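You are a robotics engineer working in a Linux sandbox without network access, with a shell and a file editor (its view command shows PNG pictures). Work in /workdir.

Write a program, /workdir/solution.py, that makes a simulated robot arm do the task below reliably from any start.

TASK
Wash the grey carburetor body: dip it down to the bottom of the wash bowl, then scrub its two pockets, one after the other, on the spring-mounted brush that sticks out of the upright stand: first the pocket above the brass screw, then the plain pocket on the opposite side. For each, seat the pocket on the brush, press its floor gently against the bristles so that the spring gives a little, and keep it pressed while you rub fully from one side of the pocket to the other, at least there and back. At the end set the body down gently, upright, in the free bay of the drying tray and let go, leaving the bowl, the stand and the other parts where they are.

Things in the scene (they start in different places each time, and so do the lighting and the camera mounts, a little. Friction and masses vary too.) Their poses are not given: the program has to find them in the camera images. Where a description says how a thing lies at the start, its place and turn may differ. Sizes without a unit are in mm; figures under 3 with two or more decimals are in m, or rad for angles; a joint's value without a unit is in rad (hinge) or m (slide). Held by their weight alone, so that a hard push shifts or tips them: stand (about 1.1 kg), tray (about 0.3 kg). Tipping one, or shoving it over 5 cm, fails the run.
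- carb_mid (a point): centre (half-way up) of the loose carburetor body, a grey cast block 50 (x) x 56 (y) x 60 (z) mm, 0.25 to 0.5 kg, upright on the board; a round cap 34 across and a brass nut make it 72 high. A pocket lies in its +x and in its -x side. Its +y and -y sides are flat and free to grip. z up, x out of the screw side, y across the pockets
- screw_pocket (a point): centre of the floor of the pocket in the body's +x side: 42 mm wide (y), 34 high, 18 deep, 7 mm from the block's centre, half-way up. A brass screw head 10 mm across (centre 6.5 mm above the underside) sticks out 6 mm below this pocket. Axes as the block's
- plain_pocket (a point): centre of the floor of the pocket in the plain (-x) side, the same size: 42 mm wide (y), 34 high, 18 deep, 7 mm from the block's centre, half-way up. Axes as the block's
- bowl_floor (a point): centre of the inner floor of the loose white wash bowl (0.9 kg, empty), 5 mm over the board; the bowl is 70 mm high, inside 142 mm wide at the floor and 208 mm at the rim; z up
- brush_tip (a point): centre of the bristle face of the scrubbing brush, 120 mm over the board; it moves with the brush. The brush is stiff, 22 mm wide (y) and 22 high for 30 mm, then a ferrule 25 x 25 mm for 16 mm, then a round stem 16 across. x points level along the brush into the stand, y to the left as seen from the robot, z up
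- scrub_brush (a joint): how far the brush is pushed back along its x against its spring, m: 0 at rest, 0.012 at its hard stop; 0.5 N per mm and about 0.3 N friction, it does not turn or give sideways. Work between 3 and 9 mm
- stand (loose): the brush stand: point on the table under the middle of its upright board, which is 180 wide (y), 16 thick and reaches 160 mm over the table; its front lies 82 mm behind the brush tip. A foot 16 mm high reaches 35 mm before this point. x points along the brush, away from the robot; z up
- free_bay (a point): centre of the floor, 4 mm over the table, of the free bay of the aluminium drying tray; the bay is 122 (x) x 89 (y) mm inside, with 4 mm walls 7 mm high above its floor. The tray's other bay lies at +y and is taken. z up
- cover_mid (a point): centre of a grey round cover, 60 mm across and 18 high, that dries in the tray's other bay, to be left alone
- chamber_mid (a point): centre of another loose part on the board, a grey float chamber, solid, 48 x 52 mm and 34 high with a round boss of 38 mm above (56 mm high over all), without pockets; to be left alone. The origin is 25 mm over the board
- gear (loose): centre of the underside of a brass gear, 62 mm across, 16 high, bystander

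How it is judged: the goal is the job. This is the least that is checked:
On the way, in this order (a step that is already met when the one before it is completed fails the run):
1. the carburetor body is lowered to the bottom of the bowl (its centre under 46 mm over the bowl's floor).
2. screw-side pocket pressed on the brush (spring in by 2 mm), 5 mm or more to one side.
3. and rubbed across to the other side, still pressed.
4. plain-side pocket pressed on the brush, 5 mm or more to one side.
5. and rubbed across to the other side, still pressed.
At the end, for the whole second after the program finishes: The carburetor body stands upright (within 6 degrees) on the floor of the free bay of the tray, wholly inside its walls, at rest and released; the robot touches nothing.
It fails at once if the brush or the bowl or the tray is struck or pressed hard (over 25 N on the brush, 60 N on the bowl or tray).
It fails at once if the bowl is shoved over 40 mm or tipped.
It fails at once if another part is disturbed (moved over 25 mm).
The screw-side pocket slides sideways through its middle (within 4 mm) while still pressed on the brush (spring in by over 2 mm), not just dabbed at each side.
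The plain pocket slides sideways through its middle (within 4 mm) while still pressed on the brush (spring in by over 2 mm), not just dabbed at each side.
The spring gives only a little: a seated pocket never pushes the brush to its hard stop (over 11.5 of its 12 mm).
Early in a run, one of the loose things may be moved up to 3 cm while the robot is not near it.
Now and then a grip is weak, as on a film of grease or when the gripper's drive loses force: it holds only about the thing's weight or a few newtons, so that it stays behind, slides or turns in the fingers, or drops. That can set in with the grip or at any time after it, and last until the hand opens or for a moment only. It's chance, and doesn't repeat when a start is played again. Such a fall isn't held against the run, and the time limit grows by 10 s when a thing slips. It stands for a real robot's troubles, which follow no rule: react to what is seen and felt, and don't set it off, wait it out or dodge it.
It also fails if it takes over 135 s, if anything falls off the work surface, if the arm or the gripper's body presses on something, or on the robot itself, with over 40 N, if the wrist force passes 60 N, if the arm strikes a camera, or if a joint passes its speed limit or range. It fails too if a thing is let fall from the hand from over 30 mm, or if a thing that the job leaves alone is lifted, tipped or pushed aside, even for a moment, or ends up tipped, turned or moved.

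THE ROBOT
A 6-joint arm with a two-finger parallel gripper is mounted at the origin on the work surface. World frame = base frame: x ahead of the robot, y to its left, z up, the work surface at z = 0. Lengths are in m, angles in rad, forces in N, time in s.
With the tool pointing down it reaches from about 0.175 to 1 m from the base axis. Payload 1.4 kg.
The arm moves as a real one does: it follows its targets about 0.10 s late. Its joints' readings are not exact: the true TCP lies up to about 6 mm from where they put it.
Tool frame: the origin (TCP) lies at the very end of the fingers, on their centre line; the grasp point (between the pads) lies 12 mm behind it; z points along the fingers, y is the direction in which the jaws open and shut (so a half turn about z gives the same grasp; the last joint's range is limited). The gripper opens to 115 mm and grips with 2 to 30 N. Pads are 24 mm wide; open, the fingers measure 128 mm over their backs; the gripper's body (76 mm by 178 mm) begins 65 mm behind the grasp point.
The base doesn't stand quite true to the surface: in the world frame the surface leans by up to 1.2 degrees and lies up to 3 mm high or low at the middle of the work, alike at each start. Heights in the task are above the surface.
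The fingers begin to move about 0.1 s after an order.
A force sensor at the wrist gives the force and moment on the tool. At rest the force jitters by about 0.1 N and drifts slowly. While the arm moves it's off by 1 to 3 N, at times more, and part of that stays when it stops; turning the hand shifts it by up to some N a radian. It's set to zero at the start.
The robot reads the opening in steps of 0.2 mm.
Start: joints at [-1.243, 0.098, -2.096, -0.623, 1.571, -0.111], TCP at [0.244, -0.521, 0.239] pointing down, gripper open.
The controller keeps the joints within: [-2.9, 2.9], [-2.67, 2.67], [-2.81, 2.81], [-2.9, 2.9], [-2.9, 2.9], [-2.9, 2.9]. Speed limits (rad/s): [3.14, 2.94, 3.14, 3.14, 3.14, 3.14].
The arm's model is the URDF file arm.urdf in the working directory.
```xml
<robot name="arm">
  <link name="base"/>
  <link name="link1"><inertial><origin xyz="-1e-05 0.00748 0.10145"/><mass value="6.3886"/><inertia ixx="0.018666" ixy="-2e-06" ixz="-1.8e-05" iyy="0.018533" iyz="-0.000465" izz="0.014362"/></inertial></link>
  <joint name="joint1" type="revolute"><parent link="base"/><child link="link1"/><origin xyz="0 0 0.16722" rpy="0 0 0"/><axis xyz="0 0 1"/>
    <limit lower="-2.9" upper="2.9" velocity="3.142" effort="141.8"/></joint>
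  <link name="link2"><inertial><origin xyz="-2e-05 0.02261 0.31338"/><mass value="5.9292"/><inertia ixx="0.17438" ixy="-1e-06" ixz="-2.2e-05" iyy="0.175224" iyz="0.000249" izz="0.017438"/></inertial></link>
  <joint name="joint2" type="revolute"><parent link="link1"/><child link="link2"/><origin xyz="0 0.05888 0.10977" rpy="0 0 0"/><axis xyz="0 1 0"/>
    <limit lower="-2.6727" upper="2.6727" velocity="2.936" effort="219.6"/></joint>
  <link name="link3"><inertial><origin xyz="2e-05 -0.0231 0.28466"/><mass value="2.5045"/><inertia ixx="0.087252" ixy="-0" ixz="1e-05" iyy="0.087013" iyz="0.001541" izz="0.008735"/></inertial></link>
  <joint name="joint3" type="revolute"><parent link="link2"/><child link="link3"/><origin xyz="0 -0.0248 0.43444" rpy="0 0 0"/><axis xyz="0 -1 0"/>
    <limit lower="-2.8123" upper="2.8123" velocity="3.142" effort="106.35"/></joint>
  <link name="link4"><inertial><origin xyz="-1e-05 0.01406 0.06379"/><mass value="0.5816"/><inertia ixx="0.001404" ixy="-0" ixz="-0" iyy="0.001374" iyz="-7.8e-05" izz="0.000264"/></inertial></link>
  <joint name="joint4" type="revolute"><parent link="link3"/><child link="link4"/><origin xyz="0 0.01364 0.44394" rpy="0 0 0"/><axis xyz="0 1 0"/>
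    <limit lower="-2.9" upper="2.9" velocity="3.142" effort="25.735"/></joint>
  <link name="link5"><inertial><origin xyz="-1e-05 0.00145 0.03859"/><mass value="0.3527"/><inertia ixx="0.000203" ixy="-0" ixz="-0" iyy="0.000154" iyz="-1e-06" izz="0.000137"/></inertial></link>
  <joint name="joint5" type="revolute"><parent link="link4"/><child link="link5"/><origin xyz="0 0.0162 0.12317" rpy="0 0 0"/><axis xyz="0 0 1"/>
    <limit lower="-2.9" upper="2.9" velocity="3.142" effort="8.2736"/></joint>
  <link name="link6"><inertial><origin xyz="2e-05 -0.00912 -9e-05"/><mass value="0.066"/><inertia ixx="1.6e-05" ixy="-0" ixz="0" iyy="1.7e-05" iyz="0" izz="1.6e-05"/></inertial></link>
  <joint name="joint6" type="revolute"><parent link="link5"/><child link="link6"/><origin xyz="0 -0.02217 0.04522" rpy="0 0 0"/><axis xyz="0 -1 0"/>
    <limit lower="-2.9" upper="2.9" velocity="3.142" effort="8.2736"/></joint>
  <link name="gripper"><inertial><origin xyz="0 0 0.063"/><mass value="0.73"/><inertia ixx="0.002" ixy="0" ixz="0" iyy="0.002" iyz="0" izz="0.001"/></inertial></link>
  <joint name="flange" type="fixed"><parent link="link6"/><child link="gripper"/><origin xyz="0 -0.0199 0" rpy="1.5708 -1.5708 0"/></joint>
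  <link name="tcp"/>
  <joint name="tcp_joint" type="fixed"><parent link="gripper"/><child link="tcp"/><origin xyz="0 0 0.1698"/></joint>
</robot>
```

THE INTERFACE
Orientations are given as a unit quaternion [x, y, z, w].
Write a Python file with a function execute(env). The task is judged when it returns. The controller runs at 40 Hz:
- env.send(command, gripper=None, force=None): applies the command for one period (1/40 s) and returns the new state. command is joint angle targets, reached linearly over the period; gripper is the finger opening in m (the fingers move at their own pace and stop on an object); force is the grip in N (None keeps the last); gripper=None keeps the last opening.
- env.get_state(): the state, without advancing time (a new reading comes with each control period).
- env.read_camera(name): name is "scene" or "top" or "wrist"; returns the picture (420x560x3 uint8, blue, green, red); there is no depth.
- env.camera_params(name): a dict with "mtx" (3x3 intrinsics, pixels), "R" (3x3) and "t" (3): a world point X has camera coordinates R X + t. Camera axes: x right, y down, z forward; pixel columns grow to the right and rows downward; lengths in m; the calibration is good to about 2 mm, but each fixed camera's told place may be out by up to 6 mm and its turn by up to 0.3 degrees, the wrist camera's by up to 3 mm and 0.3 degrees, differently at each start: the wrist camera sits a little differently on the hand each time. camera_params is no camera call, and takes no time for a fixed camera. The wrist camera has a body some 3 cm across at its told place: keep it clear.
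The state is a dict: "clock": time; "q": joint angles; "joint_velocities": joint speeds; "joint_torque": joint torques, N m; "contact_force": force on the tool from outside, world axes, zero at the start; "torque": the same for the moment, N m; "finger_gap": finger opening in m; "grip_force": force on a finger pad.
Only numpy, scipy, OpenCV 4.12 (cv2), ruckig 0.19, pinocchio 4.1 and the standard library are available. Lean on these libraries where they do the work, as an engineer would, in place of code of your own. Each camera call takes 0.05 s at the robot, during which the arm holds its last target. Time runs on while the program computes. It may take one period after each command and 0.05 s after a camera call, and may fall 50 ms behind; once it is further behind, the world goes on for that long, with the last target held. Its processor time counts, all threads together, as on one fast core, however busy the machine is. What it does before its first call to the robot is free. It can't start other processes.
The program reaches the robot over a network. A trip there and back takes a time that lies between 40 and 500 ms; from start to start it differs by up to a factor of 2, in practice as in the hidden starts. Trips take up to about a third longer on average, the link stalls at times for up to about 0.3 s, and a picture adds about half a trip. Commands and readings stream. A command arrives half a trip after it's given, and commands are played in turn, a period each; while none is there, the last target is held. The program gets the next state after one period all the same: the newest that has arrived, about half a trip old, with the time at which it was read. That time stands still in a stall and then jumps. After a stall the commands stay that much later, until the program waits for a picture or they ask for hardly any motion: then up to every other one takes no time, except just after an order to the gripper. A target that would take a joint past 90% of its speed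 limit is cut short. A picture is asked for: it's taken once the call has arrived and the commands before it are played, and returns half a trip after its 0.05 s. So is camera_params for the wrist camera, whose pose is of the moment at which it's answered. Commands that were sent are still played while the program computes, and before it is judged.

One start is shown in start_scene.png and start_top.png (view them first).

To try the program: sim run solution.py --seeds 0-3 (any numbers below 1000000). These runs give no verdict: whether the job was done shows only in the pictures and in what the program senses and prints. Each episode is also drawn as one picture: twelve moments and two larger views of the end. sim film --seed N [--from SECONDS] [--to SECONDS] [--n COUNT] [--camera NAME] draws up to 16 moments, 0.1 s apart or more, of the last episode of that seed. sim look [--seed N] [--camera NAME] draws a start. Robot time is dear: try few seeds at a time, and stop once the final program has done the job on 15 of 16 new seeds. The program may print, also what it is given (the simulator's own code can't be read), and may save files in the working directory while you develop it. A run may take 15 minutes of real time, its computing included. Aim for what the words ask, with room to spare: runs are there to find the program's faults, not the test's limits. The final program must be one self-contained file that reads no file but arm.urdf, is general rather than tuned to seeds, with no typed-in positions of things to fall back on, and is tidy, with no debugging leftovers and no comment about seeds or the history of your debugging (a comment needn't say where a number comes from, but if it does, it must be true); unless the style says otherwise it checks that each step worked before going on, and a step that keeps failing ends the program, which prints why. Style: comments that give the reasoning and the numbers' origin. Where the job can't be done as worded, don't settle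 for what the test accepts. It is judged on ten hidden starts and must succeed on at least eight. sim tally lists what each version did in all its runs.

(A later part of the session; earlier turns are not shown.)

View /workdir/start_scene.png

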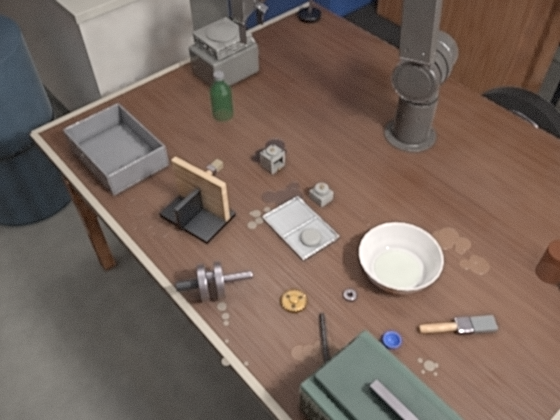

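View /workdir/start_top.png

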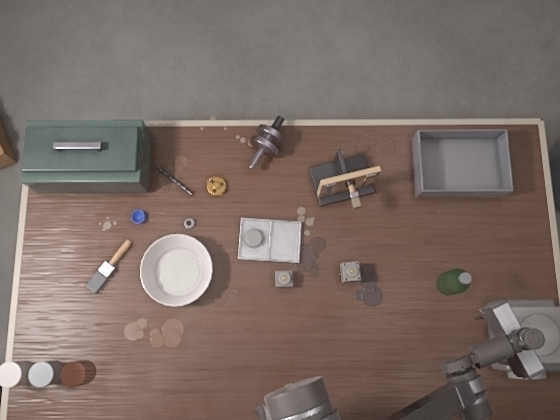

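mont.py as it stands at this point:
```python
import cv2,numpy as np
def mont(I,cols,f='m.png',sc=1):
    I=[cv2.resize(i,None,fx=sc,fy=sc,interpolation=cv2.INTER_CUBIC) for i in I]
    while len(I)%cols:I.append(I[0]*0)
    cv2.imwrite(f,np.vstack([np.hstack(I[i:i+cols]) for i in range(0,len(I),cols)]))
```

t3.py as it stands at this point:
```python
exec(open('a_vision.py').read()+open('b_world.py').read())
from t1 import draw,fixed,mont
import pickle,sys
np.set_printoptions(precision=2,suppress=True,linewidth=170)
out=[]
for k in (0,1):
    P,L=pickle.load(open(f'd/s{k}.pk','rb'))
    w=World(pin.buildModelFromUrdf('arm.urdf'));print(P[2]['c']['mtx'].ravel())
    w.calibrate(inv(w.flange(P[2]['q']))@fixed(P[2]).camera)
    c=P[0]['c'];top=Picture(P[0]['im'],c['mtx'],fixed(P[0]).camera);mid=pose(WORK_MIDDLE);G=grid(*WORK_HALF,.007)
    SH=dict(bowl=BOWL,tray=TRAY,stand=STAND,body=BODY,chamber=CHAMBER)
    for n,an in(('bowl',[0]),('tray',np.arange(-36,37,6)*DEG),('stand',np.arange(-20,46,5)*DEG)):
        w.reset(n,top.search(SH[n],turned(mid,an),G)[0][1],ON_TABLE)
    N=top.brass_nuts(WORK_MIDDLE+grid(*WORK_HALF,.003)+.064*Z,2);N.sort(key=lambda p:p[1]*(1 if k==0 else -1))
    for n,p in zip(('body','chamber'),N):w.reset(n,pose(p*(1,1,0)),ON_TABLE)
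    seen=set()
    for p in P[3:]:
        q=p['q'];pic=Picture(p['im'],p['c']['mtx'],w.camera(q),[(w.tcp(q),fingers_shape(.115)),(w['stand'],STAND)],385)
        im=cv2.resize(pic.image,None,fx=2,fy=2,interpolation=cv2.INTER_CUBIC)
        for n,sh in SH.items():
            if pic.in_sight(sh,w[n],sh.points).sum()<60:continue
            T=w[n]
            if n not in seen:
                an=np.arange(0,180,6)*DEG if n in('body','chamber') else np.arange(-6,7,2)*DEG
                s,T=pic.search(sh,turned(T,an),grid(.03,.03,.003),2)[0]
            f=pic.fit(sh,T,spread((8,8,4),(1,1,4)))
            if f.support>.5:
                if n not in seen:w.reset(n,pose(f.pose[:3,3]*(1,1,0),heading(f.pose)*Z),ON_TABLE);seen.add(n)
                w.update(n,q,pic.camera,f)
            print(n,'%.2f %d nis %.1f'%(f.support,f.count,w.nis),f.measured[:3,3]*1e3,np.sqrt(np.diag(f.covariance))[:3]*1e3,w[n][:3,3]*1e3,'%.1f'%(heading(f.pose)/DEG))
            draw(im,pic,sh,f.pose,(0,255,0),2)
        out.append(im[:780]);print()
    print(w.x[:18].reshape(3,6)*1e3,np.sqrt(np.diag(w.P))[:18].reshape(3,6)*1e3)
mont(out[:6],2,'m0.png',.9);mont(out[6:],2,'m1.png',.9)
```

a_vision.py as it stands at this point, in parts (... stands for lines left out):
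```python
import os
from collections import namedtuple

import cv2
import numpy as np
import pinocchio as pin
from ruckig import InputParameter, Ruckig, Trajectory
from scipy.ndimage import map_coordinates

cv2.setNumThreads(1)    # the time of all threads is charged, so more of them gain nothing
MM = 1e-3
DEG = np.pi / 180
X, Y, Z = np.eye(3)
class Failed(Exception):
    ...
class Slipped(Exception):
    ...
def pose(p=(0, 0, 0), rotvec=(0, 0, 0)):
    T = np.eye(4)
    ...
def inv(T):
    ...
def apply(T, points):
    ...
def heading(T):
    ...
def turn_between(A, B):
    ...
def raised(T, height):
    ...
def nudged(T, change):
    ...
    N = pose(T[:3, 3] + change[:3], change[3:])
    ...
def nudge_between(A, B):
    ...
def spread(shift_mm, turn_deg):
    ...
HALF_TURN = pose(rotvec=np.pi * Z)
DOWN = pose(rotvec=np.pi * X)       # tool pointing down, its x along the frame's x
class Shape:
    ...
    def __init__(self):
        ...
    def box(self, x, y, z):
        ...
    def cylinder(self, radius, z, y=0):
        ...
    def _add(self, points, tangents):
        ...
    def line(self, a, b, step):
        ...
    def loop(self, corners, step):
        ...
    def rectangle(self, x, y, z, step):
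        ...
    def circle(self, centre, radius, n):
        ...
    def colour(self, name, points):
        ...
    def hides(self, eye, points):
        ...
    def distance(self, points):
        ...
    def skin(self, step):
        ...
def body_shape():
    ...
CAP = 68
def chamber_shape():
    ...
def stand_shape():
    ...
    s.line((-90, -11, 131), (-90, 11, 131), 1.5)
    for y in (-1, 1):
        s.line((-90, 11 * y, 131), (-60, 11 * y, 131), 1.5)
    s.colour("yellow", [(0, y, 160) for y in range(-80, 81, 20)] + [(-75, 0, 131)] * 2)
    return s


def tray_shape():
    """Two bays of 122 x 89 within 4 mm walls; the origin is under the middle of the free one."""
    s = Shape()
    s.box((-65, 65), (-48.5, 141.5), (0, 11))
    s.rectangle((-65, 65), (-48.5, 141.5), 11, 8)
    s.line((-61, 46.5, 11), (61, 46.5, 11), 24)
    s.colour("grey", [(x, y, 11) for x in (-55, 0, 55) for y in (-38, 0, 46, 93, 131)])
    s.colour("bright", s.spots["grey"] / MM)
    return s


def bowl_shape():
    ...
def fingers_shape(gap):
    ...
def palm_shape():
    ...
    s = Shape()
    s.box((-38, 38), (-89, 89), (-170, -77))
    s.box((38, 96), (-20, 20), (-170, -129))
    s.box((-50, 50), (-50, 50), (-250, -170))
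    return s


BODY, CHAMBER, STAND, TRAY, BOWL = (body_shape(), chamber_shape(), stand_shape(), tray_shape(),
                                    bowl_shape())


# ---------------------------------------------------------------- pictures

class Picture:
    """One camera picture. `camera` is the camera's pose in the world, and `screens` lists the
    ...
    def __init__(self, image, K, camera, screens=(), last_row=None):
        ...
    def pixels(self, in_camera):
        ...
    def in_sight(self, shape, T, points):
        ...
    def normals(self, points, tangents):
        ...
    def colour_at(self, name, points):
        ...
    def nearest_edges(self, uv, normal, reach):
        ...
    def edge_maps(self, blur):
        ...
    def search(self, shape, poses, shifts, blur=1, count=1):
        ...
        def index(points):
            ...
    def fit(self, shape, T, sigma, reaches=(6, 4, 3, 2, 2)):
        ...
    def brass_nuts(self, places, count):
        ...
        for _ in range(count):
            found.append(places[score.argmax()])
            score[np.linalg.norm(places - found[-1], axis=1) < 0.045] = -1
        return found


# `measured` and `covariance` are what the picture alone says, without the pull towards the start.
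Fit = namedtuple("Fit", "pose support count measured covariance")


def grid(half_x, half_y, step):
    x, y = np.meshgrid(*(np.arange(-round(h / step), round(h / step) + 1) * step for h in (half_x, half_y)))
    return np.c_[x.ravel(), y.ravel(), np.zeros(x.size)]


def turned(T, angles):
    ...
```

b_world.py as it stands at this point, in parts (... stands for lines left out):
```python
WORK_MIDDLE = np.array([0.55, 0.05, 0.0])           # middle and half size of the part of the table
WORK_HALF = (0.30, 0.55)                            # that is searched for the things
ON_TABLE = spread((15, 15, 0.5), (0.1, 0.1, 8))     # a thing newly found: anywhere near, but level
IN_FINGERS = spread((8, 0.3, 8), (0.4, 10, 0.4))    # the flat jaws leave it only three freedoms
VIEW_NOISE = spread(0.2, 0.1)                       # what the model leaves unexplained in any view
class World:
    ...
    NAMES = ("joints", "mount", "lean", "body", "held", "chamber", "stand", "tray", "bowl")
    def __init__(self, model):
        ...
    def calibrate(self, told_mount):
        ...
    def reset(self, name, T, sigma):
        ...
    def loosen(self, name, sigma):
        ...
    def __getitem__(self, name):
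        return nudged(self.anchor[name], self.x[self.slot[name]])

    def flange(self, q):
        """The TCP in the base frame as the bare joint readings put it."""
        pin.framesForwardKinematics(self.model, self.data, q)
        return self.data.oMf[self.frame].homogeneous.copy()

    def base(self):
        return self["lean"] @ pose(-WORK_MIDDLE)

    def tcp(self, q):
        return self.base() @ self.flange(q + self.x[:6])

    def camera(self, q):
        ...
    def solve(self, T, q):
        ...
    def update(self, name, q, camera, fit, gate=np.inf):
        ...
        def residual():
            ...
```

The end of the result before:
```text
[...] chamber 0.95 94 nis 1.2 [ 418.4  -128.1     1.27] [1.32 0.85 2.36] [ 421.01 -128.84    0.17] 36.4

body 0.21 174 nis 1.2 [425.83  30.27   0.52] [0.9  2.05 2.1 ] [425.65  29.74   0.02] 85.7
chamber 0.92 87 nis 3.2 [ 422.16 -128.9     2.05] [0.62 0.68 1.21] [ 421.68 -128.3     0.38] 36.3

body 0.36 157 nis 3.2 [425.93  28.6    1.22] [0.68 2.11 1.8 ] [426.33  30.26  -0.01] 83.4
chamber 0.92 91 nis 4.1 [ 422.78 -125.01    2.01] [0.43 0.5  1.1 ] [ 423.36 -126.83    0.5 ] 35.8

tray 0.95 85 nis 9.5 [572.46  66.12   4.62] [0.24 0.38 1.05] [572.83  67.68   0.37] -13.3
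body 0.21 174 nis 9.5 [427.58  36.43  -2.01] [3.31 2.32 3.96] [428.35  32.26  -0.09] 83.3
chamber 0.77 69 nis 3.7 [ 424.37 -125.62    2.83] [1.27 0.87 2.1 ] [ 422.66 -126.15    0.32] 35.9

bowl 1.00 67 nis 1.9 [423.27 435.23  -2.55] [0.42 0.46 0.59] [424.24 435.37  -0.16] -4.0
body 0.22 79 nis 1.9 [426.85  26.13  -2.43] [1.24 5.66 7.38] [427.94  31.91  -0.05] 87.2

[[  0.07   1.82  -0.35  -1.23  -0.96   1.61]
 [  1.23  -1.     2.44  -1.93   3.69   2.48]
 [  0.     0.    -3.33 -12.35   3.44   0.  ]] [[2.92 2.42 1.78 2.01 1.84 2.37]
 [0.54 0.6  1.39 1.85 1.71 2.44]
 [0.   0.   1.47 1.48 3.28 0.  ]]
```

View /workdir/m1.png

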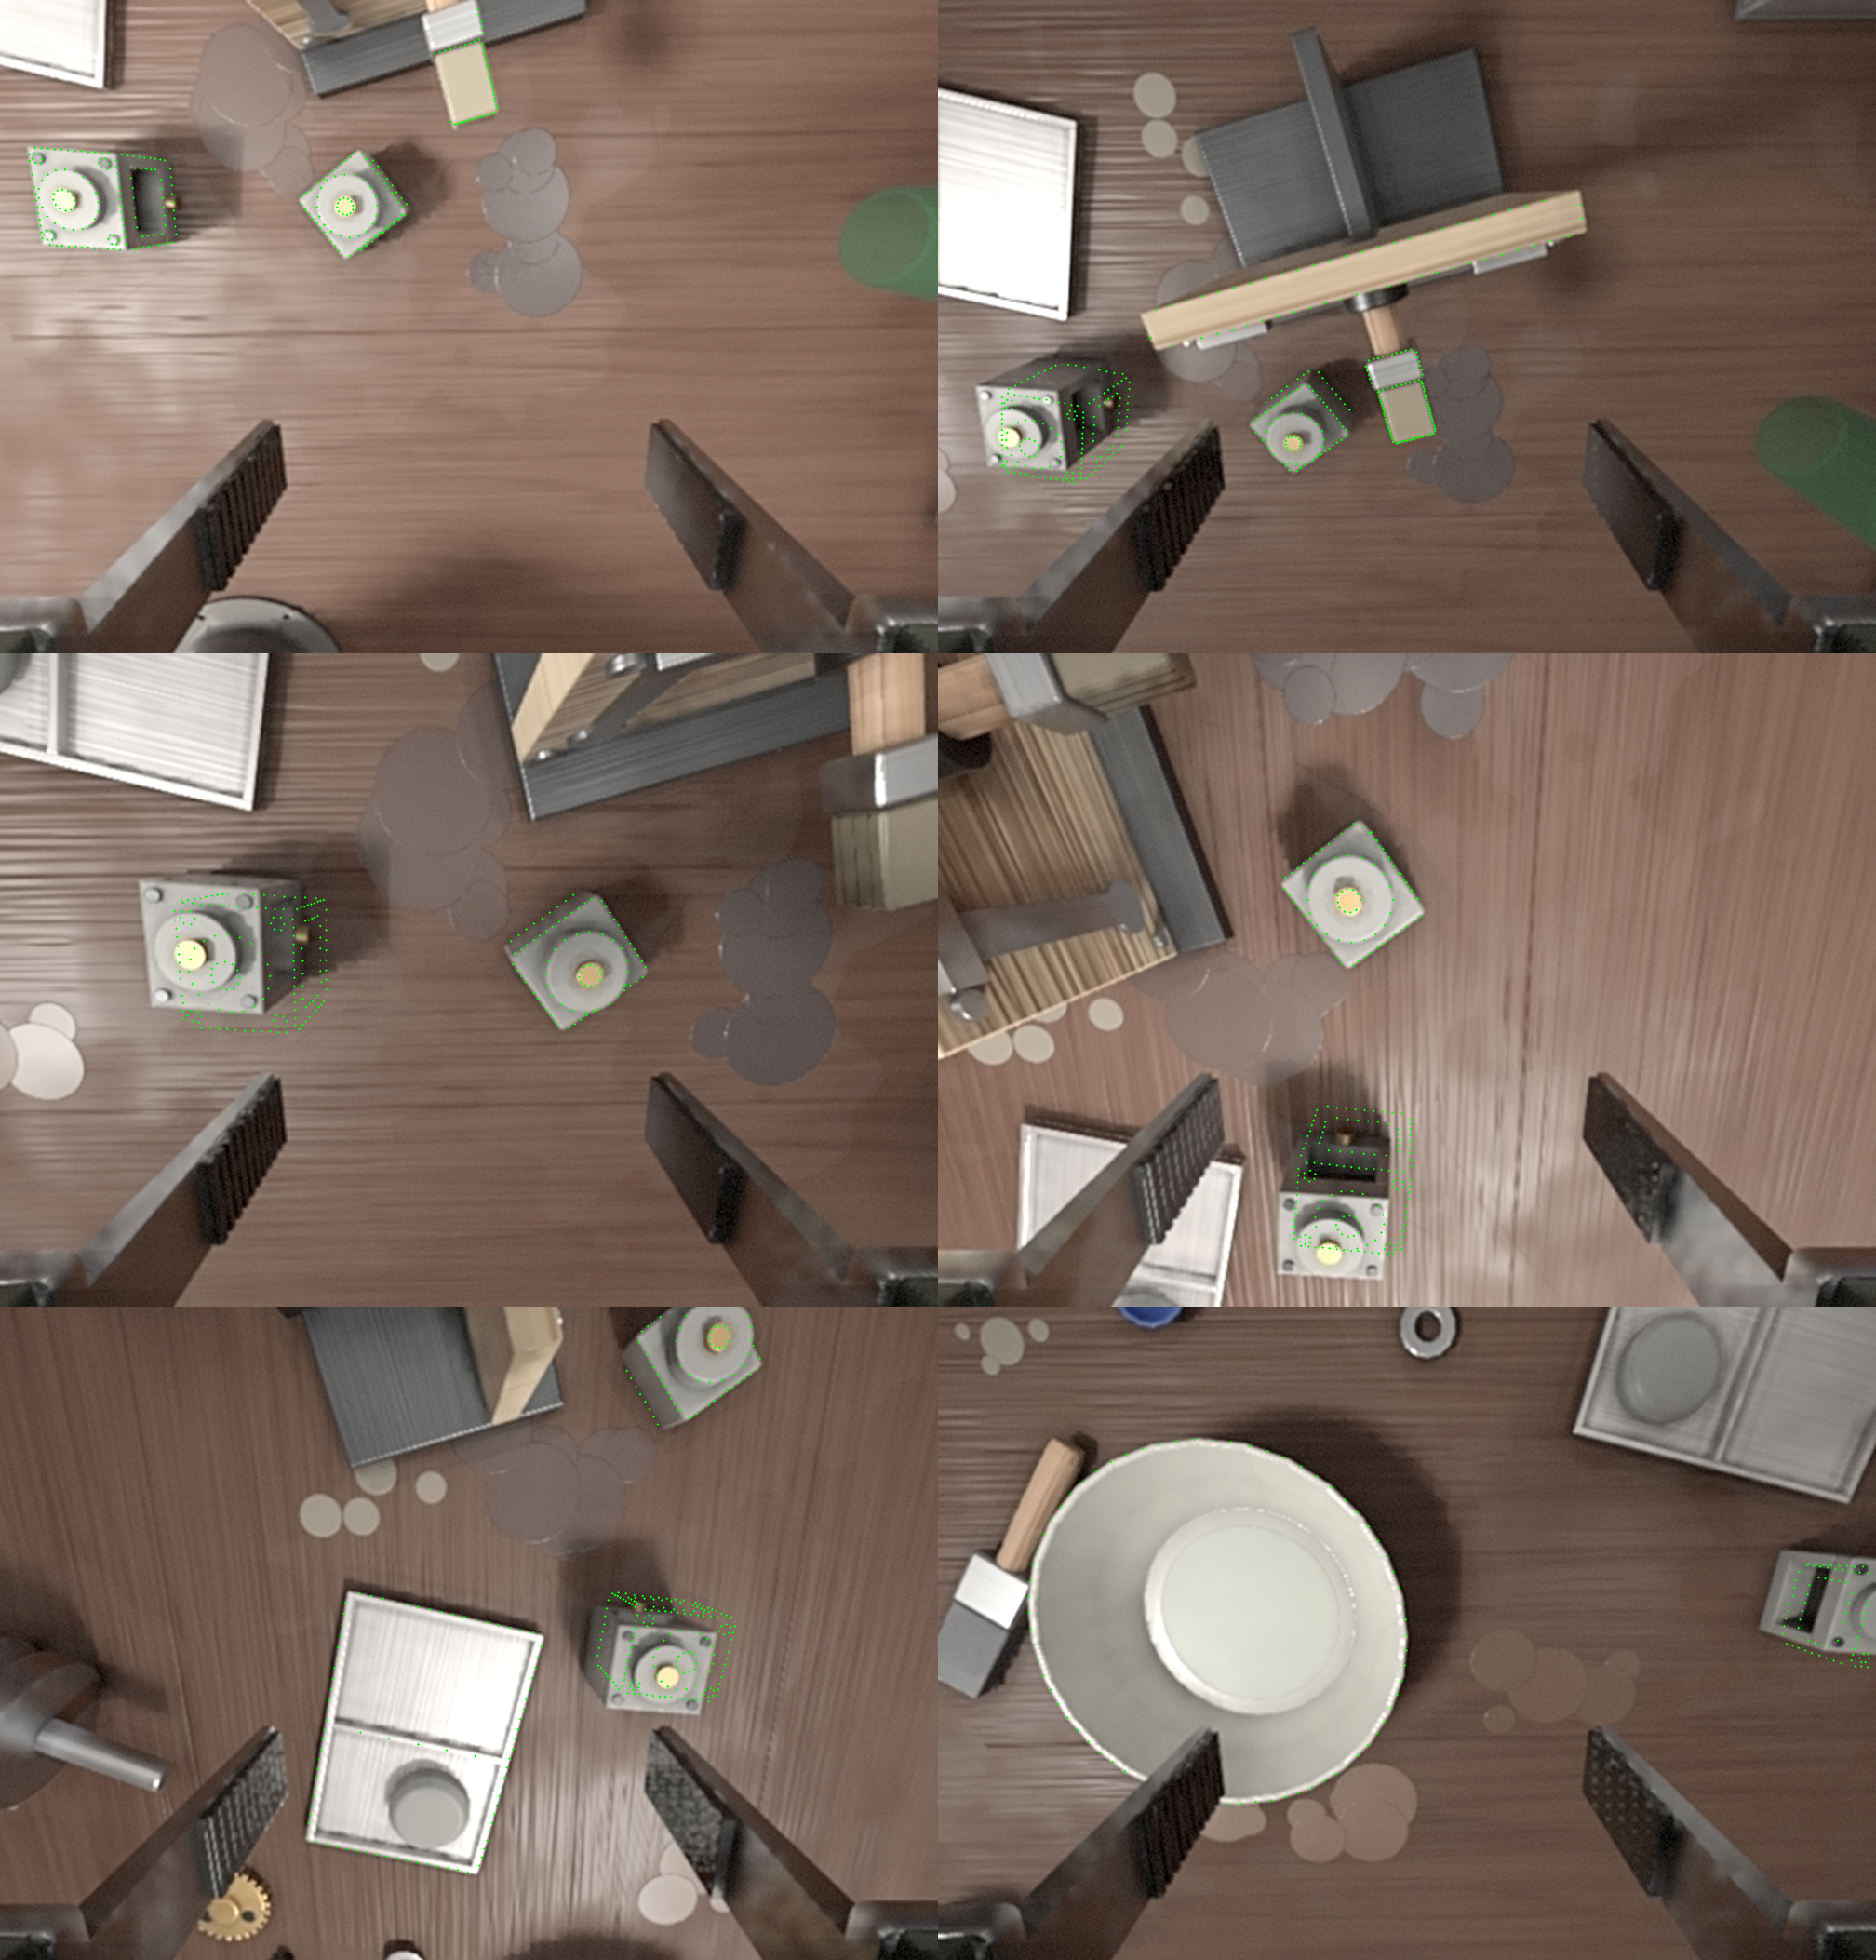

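```bash
cd /workdir; cat > c_task.py <<'E'


# ---------------------------------------------------------------- the arm

PERIOD = 1 / 40
JOINT_RANGE = np.array([2.9, 2.67, 2.81, 2.9, 2.9, 2.9]) - 0.03
JOINT_SPEED = np.array([1.2, 1.2, 1.4, 1.4, 1.4, 2.2])      # at most 70 % of the limits
GRIP_FORCE = 20         # holds 0.5 kg several times over, yet yields before a 60 N limit is reached
BUMP = 10               # N; well above the few N by which the sensor is off in motion


class Arm:
    def __init__(self, env, world):
        self.env, self.world = env, world
        self.state = env.get_state()
        self.q = np.array(self.state["q"])
        self.home = self.q.copy()
        self.held_gap = None                        # the opening while the body is in the fingers

    @property
    def target(self):
        return self.world.tcp(self.q)

    @property
    def force(self):
        return np.array(self.state["contact_force"])

    def step(self, **gripper):
        self.state = self.env.send(self.q, **gripper)

    def wait(self, seconds):
        for _ in range(round(seconds / PERIOD)):
            self.step()

    def joints_for(self, T):
        """Joints for a TCP pose with the elbow and wrist as at the start; None if out of range."""
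        q = self.home.copy()
        q[0] = np.arctan2(T[1, 3], T[0, 3])
        q[5] = q[0] - np.arctan2(T[0, 1], -T[1, 1])         # heading of a hand that points down
        q = self.world.solve(T, q)
        if q is None:
            return None
        q = (q + np.pi) % (2 * np.pi) - np.pi
        return q if np.all(np.abs(q) < JOINT_RANGE) and q[4] > 0.3 else None

    def move(self, T, speed=0.35, stop=None):
        """Move the TCP straight to T. The hand turns as the joints would, so the last joint keeps
        within its range. Returns False if `stop`, given the force, ended the move."""
        q0, q1, p0 = self.q, self.joints_for(T), self.target[:3, 3]
        if q1 is None:
            raise Failed("a pose is out of reach")
        length = max(np.linalg.norm(T[:3, 3] - p0), 1e-4)
        turn = max(np.max(np.abs(q1 - q0) / JOINT_SPEED), 1e-4)
        limits, profile = InputParameter(1), Trajectory(1)
        limits.current_position, limits.target_position = [0.0], [1.0]
        limits.max_velocity = [min(speed / length, 1 / turn)]
        limits.max_acceleration = [min(0.9 / length, 3 / turn)]     # under a tenth of gravity
        limits.max_jerk = [7 * limits.max_acceleration[0]]
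        Ruckig(1).calculate(limits, profile)
        for t in np.arange(PERIOD, profile.duration + PERIOD, PERIOD):
            s = profile.at_time(min(t, profile.duration))[0][0]
            q = q0 + s * (q1 - q0)
            on_line = self.world.tcp(q)
            on_line[:3, 3] = p0 + s * (T[:3, 3] - p0)
            q = self.world.solve(on_line, q)
            if q is None:
                raise Failed("a path is out of reach")
            self.q = q
            self.step()
            if stop and stop(self.force):
                return False
        return True

    def guarded(self, T, speed, limit=BUMP):
        """Move to T unless the force changes by more than the limit; if it does, go back to where
        that was felt, since the commands run a round trip ahead of the readings."""
        rest = self.force
        if self.move(T, speed, lambda force: np.linalg.norm(force - rest) > limit):
            return True
        self.move(self.world.tcp(np.array(self.state["q"])), 0.1)
        return False

    def settle(self):
        """Hold until the readings show the arm at rest at its target."""
        for _ in range(60):
            self.step()
            if (np.abs(self.state["q"] - self.q).max() < 0.002
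                    and np.abs(self.state["joint_velocities"]).max() < 0.008):
                return

    def open(self, gap):
        self.held_gap = None
        self.step(gripper=gap, force=GRIP_FORCE)
        for _ in range(120):
            if abs(self.state["finger_gap"] - gap) < 2 * MM:
                return
            self.step()
        raise Failed("the fingers do not open")

    def close(self):
        """Shut the fingers until they stand still; returns the opening."""
        gaps = [self.state["finger_gap"]]
        self.step(gripper=0.0, force=GRIP_FORCE)
        for _ in range(120):
            clock = self.state["clock"]
            self.step()
            if self.state["clock"] > clock:         # a stalled link repeats its last reading
                gaps.append(self.state["finger_gap"])
            if len(gaps) > 8 and gaps[-1] < gaps[0] - 3 * MM and np.ptp(gaps[-7:]) < 0.3 * MM:
                break
        return gaps[-1]

    def has_body(self):
        return self.held_gap is not None and self.state["finger_gap"] > self.held_gap - 8 * MM


# ---------------------------------------------------------------- the job

SHAPES = {"body": BODY, "chamber": CHAMBER, "stand": STAND, "tray": TRAY, "bowl": BOWL}
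PALM_SKIN, BODY_SKIN = palm_shape().skin(0.015), BODY.skin(0.015)
TRAVEL = 0.215          # TCP height at which the held body passes 35 mm over the stand
OPENING = 0.078         # 11 mm to spare on each side of the body
CLEAR = 0.010           # wanted between the hand and any thing
GOOD_FIT = 0.55         # right fits have a support of 0.65 to 0.95, wrong ones under 0.4
NEAR_POSE = spread((8, 8, 4), (1, 1, 4))
CENTRE = pose(0.030 * Z)                            # of the body's block
BRUSH_TIP = pose((-0.090, 0, 0.120))                # in the stand's frame
POCKET_FLOOR = pose((0.007, 0, 0.030))              # of the pocket in the body's +x side
PRESS = 5.5 * MM        # near the middle of the spring's working range, 3 to 9 mm
STROKE = 9.2 * MM       # the 22 mm brush has 10 mm to each wall; pushing a wall would turn the stand


def level(T):
    return pose(T[:3, 3] * (1, 1, 0), heading(T) * Z)


def above(T):
    return raised(T, max(0, TRAVEL - T[2, 3]))


def grip_pose(quarter_turns, lean):
    """The TCP in the body's frame: grasp point at the block's centre, so that its weight and the
    brush's push have no lever; jaws across y for even turns; hand leaning about the jaws' axis."""
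    return CENTRE @ pose(rotvec=quarter_turns * np.pi / 2 * Z) @ DOWN @ pose(rotvec=lean * Y) @ pose(0.011 * Z)


WORKING_GRIP = grip_pose(0, 0)


class Washer:
    def __init__(self, env):
        self.env = env
        self.world = World(pin.buildModelFromUrdf(URDF))
        self.arm = Arm(env, self.world)
        self.seen = set()                           # things that the wrist camera has fixed
        self.way_out = []                           # poses that lead back to the travel height
        self.screw_faces_camera = None

    def say(self, text):
        print(f"{self.arm.state['clock']:6.1f} s  {text}")

    # ------------------------------------------------------------ looking

    def told_camera(self, name):
        told = self.env.camera_params(name)
        T = np.eye(4)
        T[:3, :3], T[:3, 3] = told["R"], told["t"]
        return np.array(told["mtx"]), inv(T)

    def top_picture(self):
        K, camera = self.told_camera("top")
        return Picture(self.env.read_camera("top"), K, self.world.base() @ camera)

    def look(self):
        """A wrist picture with the arm at rest."""
        self.arm.wait(0.25)                         # the arm follows 0.1 s late
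        image = self.env.read_camera("wrist")
        self.arm.state = self.env.get_state()
        self.q_seen = np.array(self.arm.state["q"])
        tcp = self.world.tcp(self.q_seen)
        screens = [(tcp, fingers_shape(self.arm.state["finger_gap"]))]
        if self.arm.has_body():
            screens.append((tcp @ self.world["held"], BODY))
        # The gripper's body hides the picture from about row 392 down.
        return Picture(image, self.K, self.world.camera(self.q_seen), screens, last_row=386)

    def look_down_on(self, point, headings, height=TRAVEL):
        """Put the camera over a point, at the first of the hand headings within reach, and look."""
        for angle in headings:
            T = pose((point[0], point[1], height), angle * Z) @ DOWN @ pose(-self.world["mount"][0, 3] * X)
            if self.arm.joints_for(T) is not None:
                self.travel(T)
                return self.look()
        raise Failed("no viewpoint is within reach")

    def easy_headings(self):
        return heading(self.arm.target) + np.array([0, 1, -1, 2, -2, 3, -3]) * 30 * DEG

    def adopt(self, name, picture, fit):
        """Start a thing's pose afresh from a fit."""
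        self.world.reset(name, level(fit.pose), ON_TABLE)
        self.world.update(name, self.q_seen, picture.camera, fit)
        self.seen.add(name)

    def best_fit(self, picture, shape, T, reach=0.042):
        """Search around T, which may be out by a 3 cm shove and the top camera's error."""
        if shape in (BODY, CHAMBER):
            _, T = picture.search(shape, turned(T, np.arange(0, 90, 10) * DEG), grid(reach, reach, 0.004), 2)[0]
            _, T = picture.search(shape, turned(T, np.arange(-8, 172, 4) * DEG), grid(0.004, 0.004, 0.002))[0]
            starts = turned(T, [0, np.pi / 2])      # both are nearly square
        else:
            angles = [0] if shape is BOWL else np.arange(-21, 22, 3) * DEG
            starts = [picture.search(shape, turned(T, angles), grid(reach, reach, 0.004), 2)[0][1]]
        return max((picture.fit(shape, start, NEAR_POSE) for start in starts), key=lambda fit: fit.support)

    def locate(self, picture, name):
        """Refine a thing's pose, or find it anew if it has been moved. False if it is not seen."""
        shape = SHAPES[name]
        if name in self.seen:
            fit = picture.fit(shape, self.world[name], NEAR_POSE)
            if fit.support > GOOD_FIT and self.world.update(name, self.q_seen, picture.camera, fit, gate=25):
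                return True
        fit = self.best_fit(picture, shape, level(self.world[name]))
        if fit.support < GOOD_FIT:
            return False
        self.adopt(name, picture, fit)
        return True

    def find(self, name, offset, headings):
        """Look at a thing from above until it is fixed; returns the picture."""
        for height in (TRAVEL, TRAVEL + 0.04, TRAVEL + 0.08):
            picture = self.look_down_on(apply(self.world[name], np.array(offset)), headings, height)
            if self.locate(picture, name):
                return picture
        raise Failed(f"the wrist camera cannot find the {name}")

    def survey(self):
        """Rough places from the top camera, then the stand and the two grey parts from the wrist."""
        self.K, camera = self.told_camera("wrist")
        self.world.calibrate(inv(self.world.flange(self.arm.q)) @ camera)
        self.top = self.top_picture()
        # The brush points towards the robot and the taken bay lies to the left, so both face ahead.
        for name, angles in (("bowl", [0]), ("tray", range(-42, 43, 6)), ("stand", range(-40, 41, 5))):
            _, T = self.top.search(SHAPES[name], turned(pose(WORK_MIDDLE), np.array(angles) * DEG),
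                                   grid(*WORK_HALF, 0.007))[0]
            self.world.reset(name, T, ON_TABLE)
        nuts = self.top.brass_nuts(WORK_MIDDLE + grid(*WORK_HALF, 0.003) + 0.064 * Z, 4)
        self.find("stand", (-0.045, 0, 0), self.easy_headings() + 30 * DEG)

        # The body and the chamber look alike from afar: fit both shapes at each brass nut.
        found, picture = {}, None
        for nut in nuts:
            T = level(pose(nut))
            if picture is None or picture.in_sight(BODY, T, BODY.points).sum() < 130:
                picture = self.look_at_part(nut)
            fits = {name: self.best_fit(picture, SHAPES[name], T) for name in ("body", "chamber")}
            name = max(fits, key=lambda name: fits[name].support)
            if fits[name].support > max(GOOD_FIT, found.get(name, 0)):
                found[name] = fits[name].support
                self.adopt(name, picture, fits[name])
            if len(found) == 2:
                return
        raise Failed("cannot tell the body from the chamber")

    def look_at_part(self, point):
        """From the robot's side, where the brush hides nothing."""
        picture = self.look_down_on(point - 0.03 * self.world["stand"][:3, 0], self.easy_headings())
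        picture.screens.append((self.world["stand"], STAND))
        return picture

    # ------------------------------------------------------------ moving clear of things

    def travel(self, T):
        """Back out of where the hand is, then go to T at the travel height."""
        while self.way_out:
            self.arm.move(self.way_out.pop(), 0.2)
        holding = self.arm.held_gap is not None
        if not self.arm.move(T, stop=lambda _: holding and not self.arm.has_body()):
            raise Slipped("the body fell on the way")

    def clearance(self, path, held):
        """The least room that the open hand, with the body at `held`, has along a path."""
        skin = np.vstack([PALM_SKIN, fingers_shape(OPENING).skin(0.013)])
        joints = [self.arm.joints_for(T) for T in path]
        if any(q is None for q in joints):
            return -np.inf
        # The wrist's joints hang low when the hand leans towards the robot.
        least = min(apply(path[-1], skin)[:, 2].min() + 0.006, self.world.wrist_height(joints[-1]) - 0.06)
        skin = np.vstack([skin, apply(held, BODY_SKIN)])
        points = np.vstack([apply(A, skin) + s * (B[:3, 3] - A[:3, 3])
                            for A, B in zip(path, path[1:]) for s in np.linspace(0, 1, 7)])
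        for name in ("stand", "chamber", "bowl"):
            local = apply(inv(self.world[name]), points[points[:, 2] < 0.2])
            local = local[np.hypot(local[:, 0], local[:, 1]) < 0.16]
            if len(local):
                least = min(least, SHAPES[name].distance(local))
        return least

    def plan(self, choices):
        """Of the (TCP pose, body in the tool frame) choices, the first that has a clear way in, or
        else the one with most room. The way is from straight above or, under the brush, from the
        side along the jaws. Returns (path, body in the tool frame)."""
        best = (0.002, None)
        for T, held in choices:
            along_jaws = np.cross(T[:3, 1], Z)
            for side in (0, 0.07, -0.07):
                via = pose(side * along_jaws + 0.025 * Z) @ T
                path = [above(via), via, T]
                room = self.clearance(path, held)
                if room >= CLEAR:
                    return path, held
                if room > best[0]:
                    best = (room, (path, held))
        return best[1]

    def by_travel(self, choices):
        """The choices within reach, the one with the least turn of the wrist first."""
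        turns = [self.arm.joints_for(T) for T, _ in choices]
        order = sorted((np.abs(q - self.arm.q)[3:].sum(), i) for i, q in enumerate(turns) if q is not None)
        return [choices[i] for _, i in order]

    # ------------------------------------------------------------ taking the body

    def grips(self):
        """Ways to grip the body as it lies, the working grip first. The others only serve to
        carry it to a free place, or to stand it up."""
        body = self.world["body"]
        upright = body[2, 2] > 0.9
        for lean in (0, 15, 30, 45) if upright else (45, 60, 70):
            for turns in ((0, 2), (1, 3)):
                grips = [grip_pose(k, sign * lean * DEG) for k in turns for sign in {1, -1 if lean else 1}]
                yield from self.by_travel([(body @ G, inv(G)) for G in grips
                                           if abs((body @ G)[2, 1]) < 0.25 and (body @ G)[2, 2] < -0.6])

    def pick(self):
        """Grip the body and lift it. False if it has to be tried again."""
        for name, radius in (("bowl", 0.26), ("stand", 0.26)):
            if name not in self.seen and np.linalg.norm((self.world[name] - self.world["body"])[:2, 3]) < radius:
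                self.find(name, (0, 0, 0), self.easy_headings())
        plan = self.plan(self.grips())
        if plan is None:
            raise Failed("there is no room for the hand at the body")
        (high, via, T), held = plan
        self.travel(high)
        self.arm.step(gripper=OPENING, force=GRIP_FORCE)
        # A last look, with the fingertips still above the body, in case it has been moved.
        near = raised(via, 0.055)
        self.way_out = [high]
        if not self.arm.guarded(near, 0.2):
            return False
        picture = self.look()
        picture.screens.append((self.world["stand"], STAND))
        if not self.locate(picture, "body"):
            return False
        goal = min((self.world["body"] @ half @ inv(held) for half in (np.eye(4), HALF_TURN)),
                   key=lambda goal: turn_between(goal, T))
        if np.linalg.norm((goal - T)[:3, 3]) > 0.008 or turn_between(goal, T) > 6 * DEG:
            self.say("the body has been moved")
            return False
        via = goal @ inv(T) @ via
        self.way_out = [high, via]
        if not (self.arm.guarded(via, 0.12) and self.arm.guarded(goal, 0.08)):
            self.say("the hand met something")
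            return False
        self.arm.wait(0.15)
        gap = self.arm.close()
        width = 0.056 if abs(held[1, 1]) > 0.5 else 0.050
        if abs(gap - width) > 2.5 * MM:
            self.say(f"the fingers shut to {gap / MM:.1f} mm, not {width / MM:.0f}")
            self.arm.open(OPENING)
            return False
        self.arm.held_gap = gap
        self.world.reset("held", held, IN_FINGERS)
        self.grip_is_new = True
        return True

    def check_grip(self, picture):
        """Measure how the body sits in the fingers; raises Slipped if that has changed."""
        if not self.arm.has_body():
            raise Slipped("the body is out of the fingers")
        tcp = picture.camera @ inv(self.world["mount"])
        before = self.world["held"]
        screens, picture.screens = picture.screens, picture.screens[:1]
        sigma = spread(4, 3)
        fit = picture.fit(BODY, tcp @ before, sigma, (12, 8, 5, 3, 2, 2))
        if fit.support < GOOD_FIT:
            centre = before @ CENTRE
            leans = [tcp @ nudged(centre, np.r_[0, 0, 0, 0, a, 0]) @ inv(CENTRE) for a in np.arange(-60, 61, 6) * DEG]
            slides = grid(0.030, 0.045, 0.003)[:, [0, 2, 1]] @ tcp[:3, :3].T
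            fit = picture.fit(BODY, picture.search(BODY, leans, slides, 3)[0][1], sigma, (8, 5, 3, 2, 2))
        picture.screens = screens
        if fit.support < GOOD_FIT:
            raise Slipped("the body cannot be made out in the fingers")
        change = nudge_between(before @ CENTRE, inv(tcp) @ fit.pose @ CENTRE)
        shift, turn = np.linalg.norm(change[:3]), np.linalg.norm(change[3:])
        allowed = (7 * MM, 5 * DEG) if self.grip_is_new else (1.5 * MM, 2 * DEG)
        slipped = shift > allowed[0] or turn > allowed[1]
        if slipped:
            self.world.reset("held", nudged(before @ CENTRE, change * (1, 0, 1, 0, 1, 0)) @ inv(CENTRE), IN_FINGERS)
        elif not self.grip_is_new:
            self.world.loosen("held", spread((1, 0, 1), (0, 1, 0)))
        self.world.update("held", self.q_seen, picture.camera, fit)
        self.grip_is_new = False
        if slipped:
            raise Slipped(f"the body slid {shift / MM:.0f} mm and turned {turn / DEG:.0f} degrees in the fingers")

    def take(self):
        """Get the body into the working grip, by way of a free place if need be."""
        for _ in range(5):
            if not self.pick():
                self.find_body(self.world["body"][:3, 3])
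            elif turn_between(self.world["held"], inv(WORKING_GRIP)) < 5 * DEG:
                self.screw_faces_camera = None
                return
            elif turn_between(self.world["held"] @ HALF_TURN, inv(WORKING_GRIP)) < 5 * DEG:
                self.world.reset("held", inv(WORKING_GRIP), IN_FINGERS)
                self.screw_faces_camera = None
                return
            else:
                self.say("moving the body to where it can be gripped well")
                self.park()
        raise Failed("the body cannot be gripped")

    def find_body(self, near):
        """Find the body near a point, whichever side it lies on."""
        sides = [(CENTRE, 180), (pose(0.025 * Z, np.pi / 2 * Y), 360), (pose(0.028 * Z, np.pi / 2 * X), 360)]
        for height, reach in ((TRAVEL, 0.10), (TRAVEL + 0.12, 0.2)):
            picture = self.look_down_on(near - 0.03 * X, self.easy_headings(), height)
            picture.screens.append((self.world["stand"], STAND))
            shifts = grid(reach, reach, 0.005)
            shifts = shifts[np.linalg.norm((shifts + near - self.world["chamber"][:3, 3])[:, :2], axis=1) > 0.04]
            fits = []
            for side, period in sides:
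                poses = turned(pose(near * (1, 1, 0)) @ side, np.arange(0, period, 15) * DEG)
                for _, T in picture.search(BODY, [T @ inv(CENTRE) for T in poses], shifts, 2, 2):
                    poses = [T @ inv(CENTRE) for T in turned(T @ CENTRE, np.arange(-5, 355, 5) * DEG)]
                    _, T = picture.search(BODY, poses, grid(0.006, 0.006, 0.002))[0]
                    fits.append(picture.fit(BODY, T, spread(6, 4)))
            fit = max(fits, key=lambda fit: fit.support)
            if fit.support > GOOD_FIT:
                if fit.pose[2, 2] > np.cos(5 * DEG) and fit.pose[2, 3] < 0.01:
                    self.world.reset("body", level(fit.pose), spread((15, 15, 2), (0.1, 0.1, 8)))
                else:
                    self.world.reset("body", fit.pose, spread((15, 15, 4), (4, 4, 8)))
                self.world.update("body", self.q_seen, picture.camera, fit)
                return
        raise Failed("the body cannot be found")

    # ------------------------------------------------------------ setting it down

    def touch_down(self, T):
        """Lower the body until it is felt to rest; T is where that is expected. The last part is
        so slow that the link's delay costs only a mm or two."""
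        if not self.arm.guarded(raised(T, 3 * MM), 0.1):
            raise Slipped("the body met something on the way down")
        self.arm.settle()
        hanging = self.arm.force[2]
        if self.arm.move(raised(T, -7 * MM), 0.003, lambda force: force[2] - hanging > 2):
            raise Slipped("the body was not felt to touch down")
        self.arm.move(self.world.tcp(np.array(self.arm.state["q"])), 0.05)

    def set_down(self, places):
        """Stand the body at the first of the places that has room for the hand, and let go."""
        def choices():
            for group in places:
                yield from self.by_travel([(T @ inv(held), held) for T in group])

        held = self.world["held"]
        plan = self.plan(choices())
        if plan is None:
            raise Failed("there is no room for the hand to set the body down")
        (high, via, T), _ = plan
        place = T @ held
        self.travel(high)
        self.way_out = [high]
        self.arm.guarded(via, 0.2)
        try:
            self.check_grip(self.look())
        except Slipped:
            if not self.arm.has_body():
                raise
        self.way_out = [high, via]
        self.touch_down(place @ inv(self.world["held"]))
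        self.arm.open(OPENING)
        self.world.reset("body", place, spread((3, 3, 1), (0.1, 0.1, 3)))

    def free_places(self):
        """Places on bare table well away from the things, the nearest first."""
        points = WORK_MIDDLE + grid(*WORK_HALF, 0.025)
        points = points[(np.hypot(*points[:, :2].T) > 0.33) & (np.hypot(*points[:, :2].T) < 0.65)]
        around = grid(0.06, 0.06, 0.015)
        bare = np.mean([self.top.colour_at("wood", points + d) for d in around], axis=0)
        cost = np.linalg.norm((points - self.arm.target[:3, 3])[:, :2], axis=1) + (1 - bare)
        for point in points[np.argsort(cost)]:
            if all(SHAPES[name].distance(apply(inv(self.world[name]), point[None] + [[0, 0, 0], [0, 0, 0.12]])) > 0.1
                   for name in ("stand", "chamber", "bowl", "tray")):
                yield point

    def park(self):
        """Stand the body on free table and let go, to grip it anew."""
        headings = np.arange(0, 360, 30) * DEG
        self.set_down([pose(point, a * Z) for a in headings] for point in islice(self.free_places(), 4))
        self.find_body(self.world["body"][:3, 3])

    # ------------------------------------------------------------ the steps

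    def dip(self):
        self.check_grip(self.find("bowl", (0, 0, 0), self.easy_headings()))
        floor = pose(self.world["bowl"][:3, 3] + 0.005 * Z, heading(self.arm.target) * Z)
        T = floor @ inv(self.world["held"])
        self.travel(above(T))
        self.way_out = [above(T)]
        self.arm.guarded(raised(T, 0.04), 0.2)
        self.check_grip(self.look())
        self.touch_down(floor @ inv(self.world["held"]))
        self.say("dipped: the body touched the bowl's floor")

    def read_screw(self, picture):
        """Is there brass below the pocket that faces the camera?"""
        body = picture.camera @ inv(self.world["mount"]) @ self.world["held"]
        head = np.array([(x, y, 11) for x in (27, 28, 29) for y in (-2, 0, 2)]) * MM
        brass = picture.colour_at("brass", apply(body, head)).mean()
        self.say(f"brass {brass:.2f}")
        return brass > 0.3

    def seat(self, toward_camera, depth, sideways=0):
        """The TCP pose at which a pocket's floor has pushed the brush back by `depth`."""
        held = self.world["held"] if toward_camera else self.world["held"] @ HALF_TURN
        return self.world["stand"] @ BRUSH_TIP @ pose((depth, sideways, 0)) @ inv(held @ POCKET_FLOOR)

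    def spring_travel(self, picture):
        """How far the ferrule is seen to be pushed back, or None."""
        fit = picture.fit(FERRULE, self.world["stand"] @ pose(PRESS * X), spread((4, 4, 0.5), 0.3), (10, 6, 3, 2))
        local = (inv(self.world["stand"]) @ fit.pose)[:3, 3]
        self.say(f"ferrule {local / MM} {fit.support:.2f} {fit.count}")
        return local[0] if fit.support > GOOD_FIT else None

    def scrub(self, screw_side):
        name = "screw-side" if screw_side else "plain"
        if self.screw_faces_camera is None:
            self.travel(above(self.arm.target))
            picture = self.look()
            self.check_grip(picture)
            self.screw_faces_camera = self.read_screw(picture)
        toward_camera = self.screw_faces_camera == screw_side
        # The brush is measured with the hand turned as it will be used, so that errors cancel.
        self.check_grip(self.find("stand", (-0.045, 0, 0), [heading(self.seat(toward_camera, 0))]))
        ready = -0.032                              # the body's side is then 14 mm before the tip
        self.travel(above(self.seat(toward_camera, ready)))
        self.way_out = [self.arm.target]
        self.arm.guarded(self.seat(toward_camera, ready), 0.2)
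        picture = self.look()
        self.check_grip(picture)
        if toward_camera:
            self.locate(picture, "stand")
        self.way_out.append(self.seat(toward_camera, ready))
        self.arm.move(self.way_out[-1])
        self.say("in")
        if not self.arm.guarded(self.seat(toward_camera, PRESS), 0.02, 8):
            raise Slipped("the pocket jammed on the brush")
        picture = self.look()
        self.check_grip(picture)
        self.spring_travel(picture)
        self.say("rub")
        for side in (1, -1, 1, -1, 0):
            if not self.arm.guarded(self.seat(toward_camera, PRESS, side * STROKE), 0.025, 8):
                raise Slipped("the pocket jammed on the brush")
            self.arm.wait(0.1)
        picture = self.look()
        self.check_grip(picture)
        self.spring_travel(picture)
        self.say(f"scrubbed the {name} pocket")

    def rack(self):
        self.check_grip(self.find("tray", (0, 0.02, 0), self.easy_headings()))
        floor = self.world["tray"] @ pose(0.004 * Z)
        self.set_down([turned(floor, np.array(angles) * DEG) for angles in ((90, 270), (0, 180), (45, 135, 225, 315))])
        picture = self.look_down_on(floor[:3, 3], self.easy_headings())
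        fit = picture.fit(BODY, self.world["body"], spread(5, 4))
        corners = apply(inv(self.world["tray"]) @ fit.pose, BODY.points)
        if (fit.support < GOOD_FIT or fit.pose[2, 2] < np.cos(5 * DEG)
                or np.any(np.abs(corners[:, :2]) > (0.058, 0.0415))):
            raise Slipped("the body does not stand well in the bay")
        self.say(f"the body stands in the free bay {(inv(floor) @ fit.pose)[:3, 3] / MM}")

    def recover(self):
        """After a slip: end up with open fingers and the body found at rest."""
        where = self.arm.target[:3, 3]
        if self.arm.has_body():
            self.park()
            return
        self.arm.open(OPENING)
        self.find_body(where)

    def run(self):
        self.survey()
        steps = [self.dip, lambda: self.scrub(True), lambda: self.scrub(False), self.rack]
        slips, in_trouble = 0, False
        while steps:
            try:
                if in_trouble:
                    self.recover()
                    in_trouble = False
                if self.arm.held_gap is None:
                    self.take()
                steps[0]()
                steps.pop(0)
            except Slipped as trouble:
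                self.say(trouble)
                slips, in_trouble = slips + 1, True
                if slips > 5:
                    raise Failed("the grip keeps failing") from trouble


def execute(env):
    washer = Washer(env)
    try:
        washer.run()
    except Failed as failure:
        washer.say(f"giving up: {failure}")
E
python3 - <<'E'
s=open('a_vision.py').read()
s=s.replace("import os\n","").replace("namedtuple\n","namedtuple\nfrom itertools import islice\n",1)
s=s.replace("MM = 1e-3",'URDF = "arm.urdf"\nMM = 1e-3')
s=s.replace('''            "warm"''','''            "brass": (g - b) / (light + 5),
            "warm"''')
s=s.replace('''def tray_shape''','''def ferrule_shape():
    """The part of the brush that stays in sight when a pocket is seated, in the stand's frame."""
    s = Shape()
    s.rectangle((-60, -44), (-12.5, 12.5), 132.5, 0.8)
    return s


def tray_shape''')
s=s.replace('''BODY, CHAMBER, STAND, TRAY, BOWL = (body_shape(), chamber_shape(), stand_shape(), tray_shape(),
                                    bowl_shape())''','''BODY, CHAMBER, TRAY, BOWL = body_shape(), chamber_shape(), tray_shape(), bowl_shape()
STAND, FERRULE = stand_shape(), ferrule_shape()''')
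open('a_vision.py','w').write(s)
s=open('b_world.py').read()
s=s.replace('''    def base(self)''','''    def wrist_height(self, q):
        """Height of the lowest of the last three joints."""
        self.flange(q)
        return min(self.data.oMi[i].translation[2] for i in (4, 5, 6))

    def base(self)''')
open('b_world.py','w').write(s)
E
cat > dbg.py <<'E'

# ---- development harness
import pickle,time,os,traceback,hashlib
np.set_printoptions(precision=2,suppress=True,linewidth=170)
_P=[];_L=[];_S=[];_W=[]
_fit=Picture.fit
def fit(self,shape,T,sigma,*a):
    f=_fit(self,shape,T,sigma,*a);nm=[k for k,v in dict(SHAPES,ferrule=FERRULE).items() if v is shape][0]
    if hasattr(self,'rec'):self.rec['fits'].append((nm,f.pose,f.support,f.count,self.pixels(apply(inv(self.camera)@f.pose,shape.points[self.in_sight(shape,f.pose,shape.points)]))))
    return f
Picture.fit=fit
_look=Washer.look
def look(self):
    p=_look(self);p.rec=dict(im=p.image,K=p.K,cam=p.camera,q=self.q_seen,t=self.arm.state['clock'],fits=[],gap=self.arm.state['finger_gap'],ups=[],x=self.world.x.copy(),anchor=dict(self.world.anchor));_P.append(p.rec);return p
Washer.look=look
_up=World.update
def up(self,name,q,camera,f,gate=np.inf):
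    a=self[name];r=_up(self,name,q,camera,f,gate);_P[-1]['ups'].append((name,self.nis,r,self[name],nudge_between(a,self[name])));return r
World.update=up
_step=Arm.step
def step(self,**k):
    _step(self,**k);_L.append(dict(self.state,cmd=self.q.copy(),tcp=self.world.tcp(np.array(self.state['q'])),tgt=self.target[:3,3]))
Arm.step=step
_say=Washer.say
def say(self,t):_say(self,t);_S.append((self.arm.state['clock'],str(t)))
Washer.say=say
def execute(env):
    w=Washer(env);tag=hashlib.md5(env.camera_params('top')['t'].tobytes()).hexdigest()[:4];print('TAG',tag)
    try:w.run()
    except Failed as e:w.say(f'giving up: {e}')
    except Exception:print(traceback.format_exc())
    print('x',w.world.x[:12]*1e3,w.world.x[14:17]*1e3)
    pickle.dump((_P,_L,_S,w.top.image),open(f'd/r_{tag}.pk','wb'))
E
cat > mk.sh <<'E'
cat a_vision.py b_world.py c_task.py > solution.py; cat solution.py dbg.py > dev.py
E
cat > show.py <<'E'
import pickle,sys,cv2,numpy as np
from mont import mont
np.set_printoptions(precision=2,suppress=True,linewidth=170)
P,L,S,top=pickle.load(open(f'd/r_{sys.argv[1]}.pk','rb'));out=[]
sel=[int(a) for a in sys.argv[2:]] or range(len(P));sc=2 if len(sel)<5 else 1
for i in sel:
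    p=P[i];im=cv2.resize(p['im'],None,fx=sc,fy=sc,interpolation=cv2.INTER_CUBIC)
    print(i,'t%.1f'%p['t'],' '.join('%s %.2f/%d'%(f[0],f[2],f[3]) for f in p['fits']))
    for u in p['ups']:print('     ',u[0],'nis %.1f'%u[1],u[2],u[3][:3,3]*1e3,'d',u[4][:3]*1e3,np.degrees(u[4][3:]))
    for f in p['fits']:
        if f[2]>=max(g[2] for g in p['fits'] if g[0]==f[0]) or f[2]>.7:
            for u,v in f[4]:cv2.circle(im,(int((u+.5)*sc),int((v+.5)*sc)),sc-1,(0,255,0) if f[2]>.55 else (0,0,255),-1)
    cv2.putText(im,'%d %.1f'%(i,p['t']),(5,20),0,.6,(0,255,255),2);out.append(im)
mont(out,4 if sc==1 else 2)
E
sh mk.sh; time sim run dev.py --seeds 1
```

```text
seed 1: ran (65.91 s, 0.91 s of it while the program computed)
  peaks (forces smoothed over 0.04 s; joint_speed as a share of its limit): {'wrist_N': 6.97, 'joint_speed': 0.7}
  printed:
    TAG d279
      21.4 s  dipped: the body touched the bowl's floor
      23.6 s  brass 0.20
      29.4 s  in
      32.1 s  ferrule [ 5.52 -0.7  -0.25] 0.89 35
      32.1 s  rub
      37.0 s  ferrule [ 5.17 -0.85 -0.21] 0.90 61
      37.0 s  scrubbed the screw-side pocket
      43.4 s  in
      46.1 s  ferrule [ 6.33  0.36 -0.33] 0.62 102
      46.1 s  rub
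      51.0 s  ferrule [ 6.45  0.57 -0.18] 0.57 102
      51.0 s  scrubbed the plain pocket
      64.5 s  the body stands in the free bay [ 0.87 -0.6  -2.53]
    x [-0.2   1.48 -3.41 -1.81 -0.31  0.77  0.67  1.66  1.31 -0.38  2.32  1.16] [ -1.79 -12.71   3.28]
seed 1 drawn, picture: /workdir/pics/film_28_1.png
1 run

real	1m40.123s
user	0m0.055s
sys	0m0.020s
```

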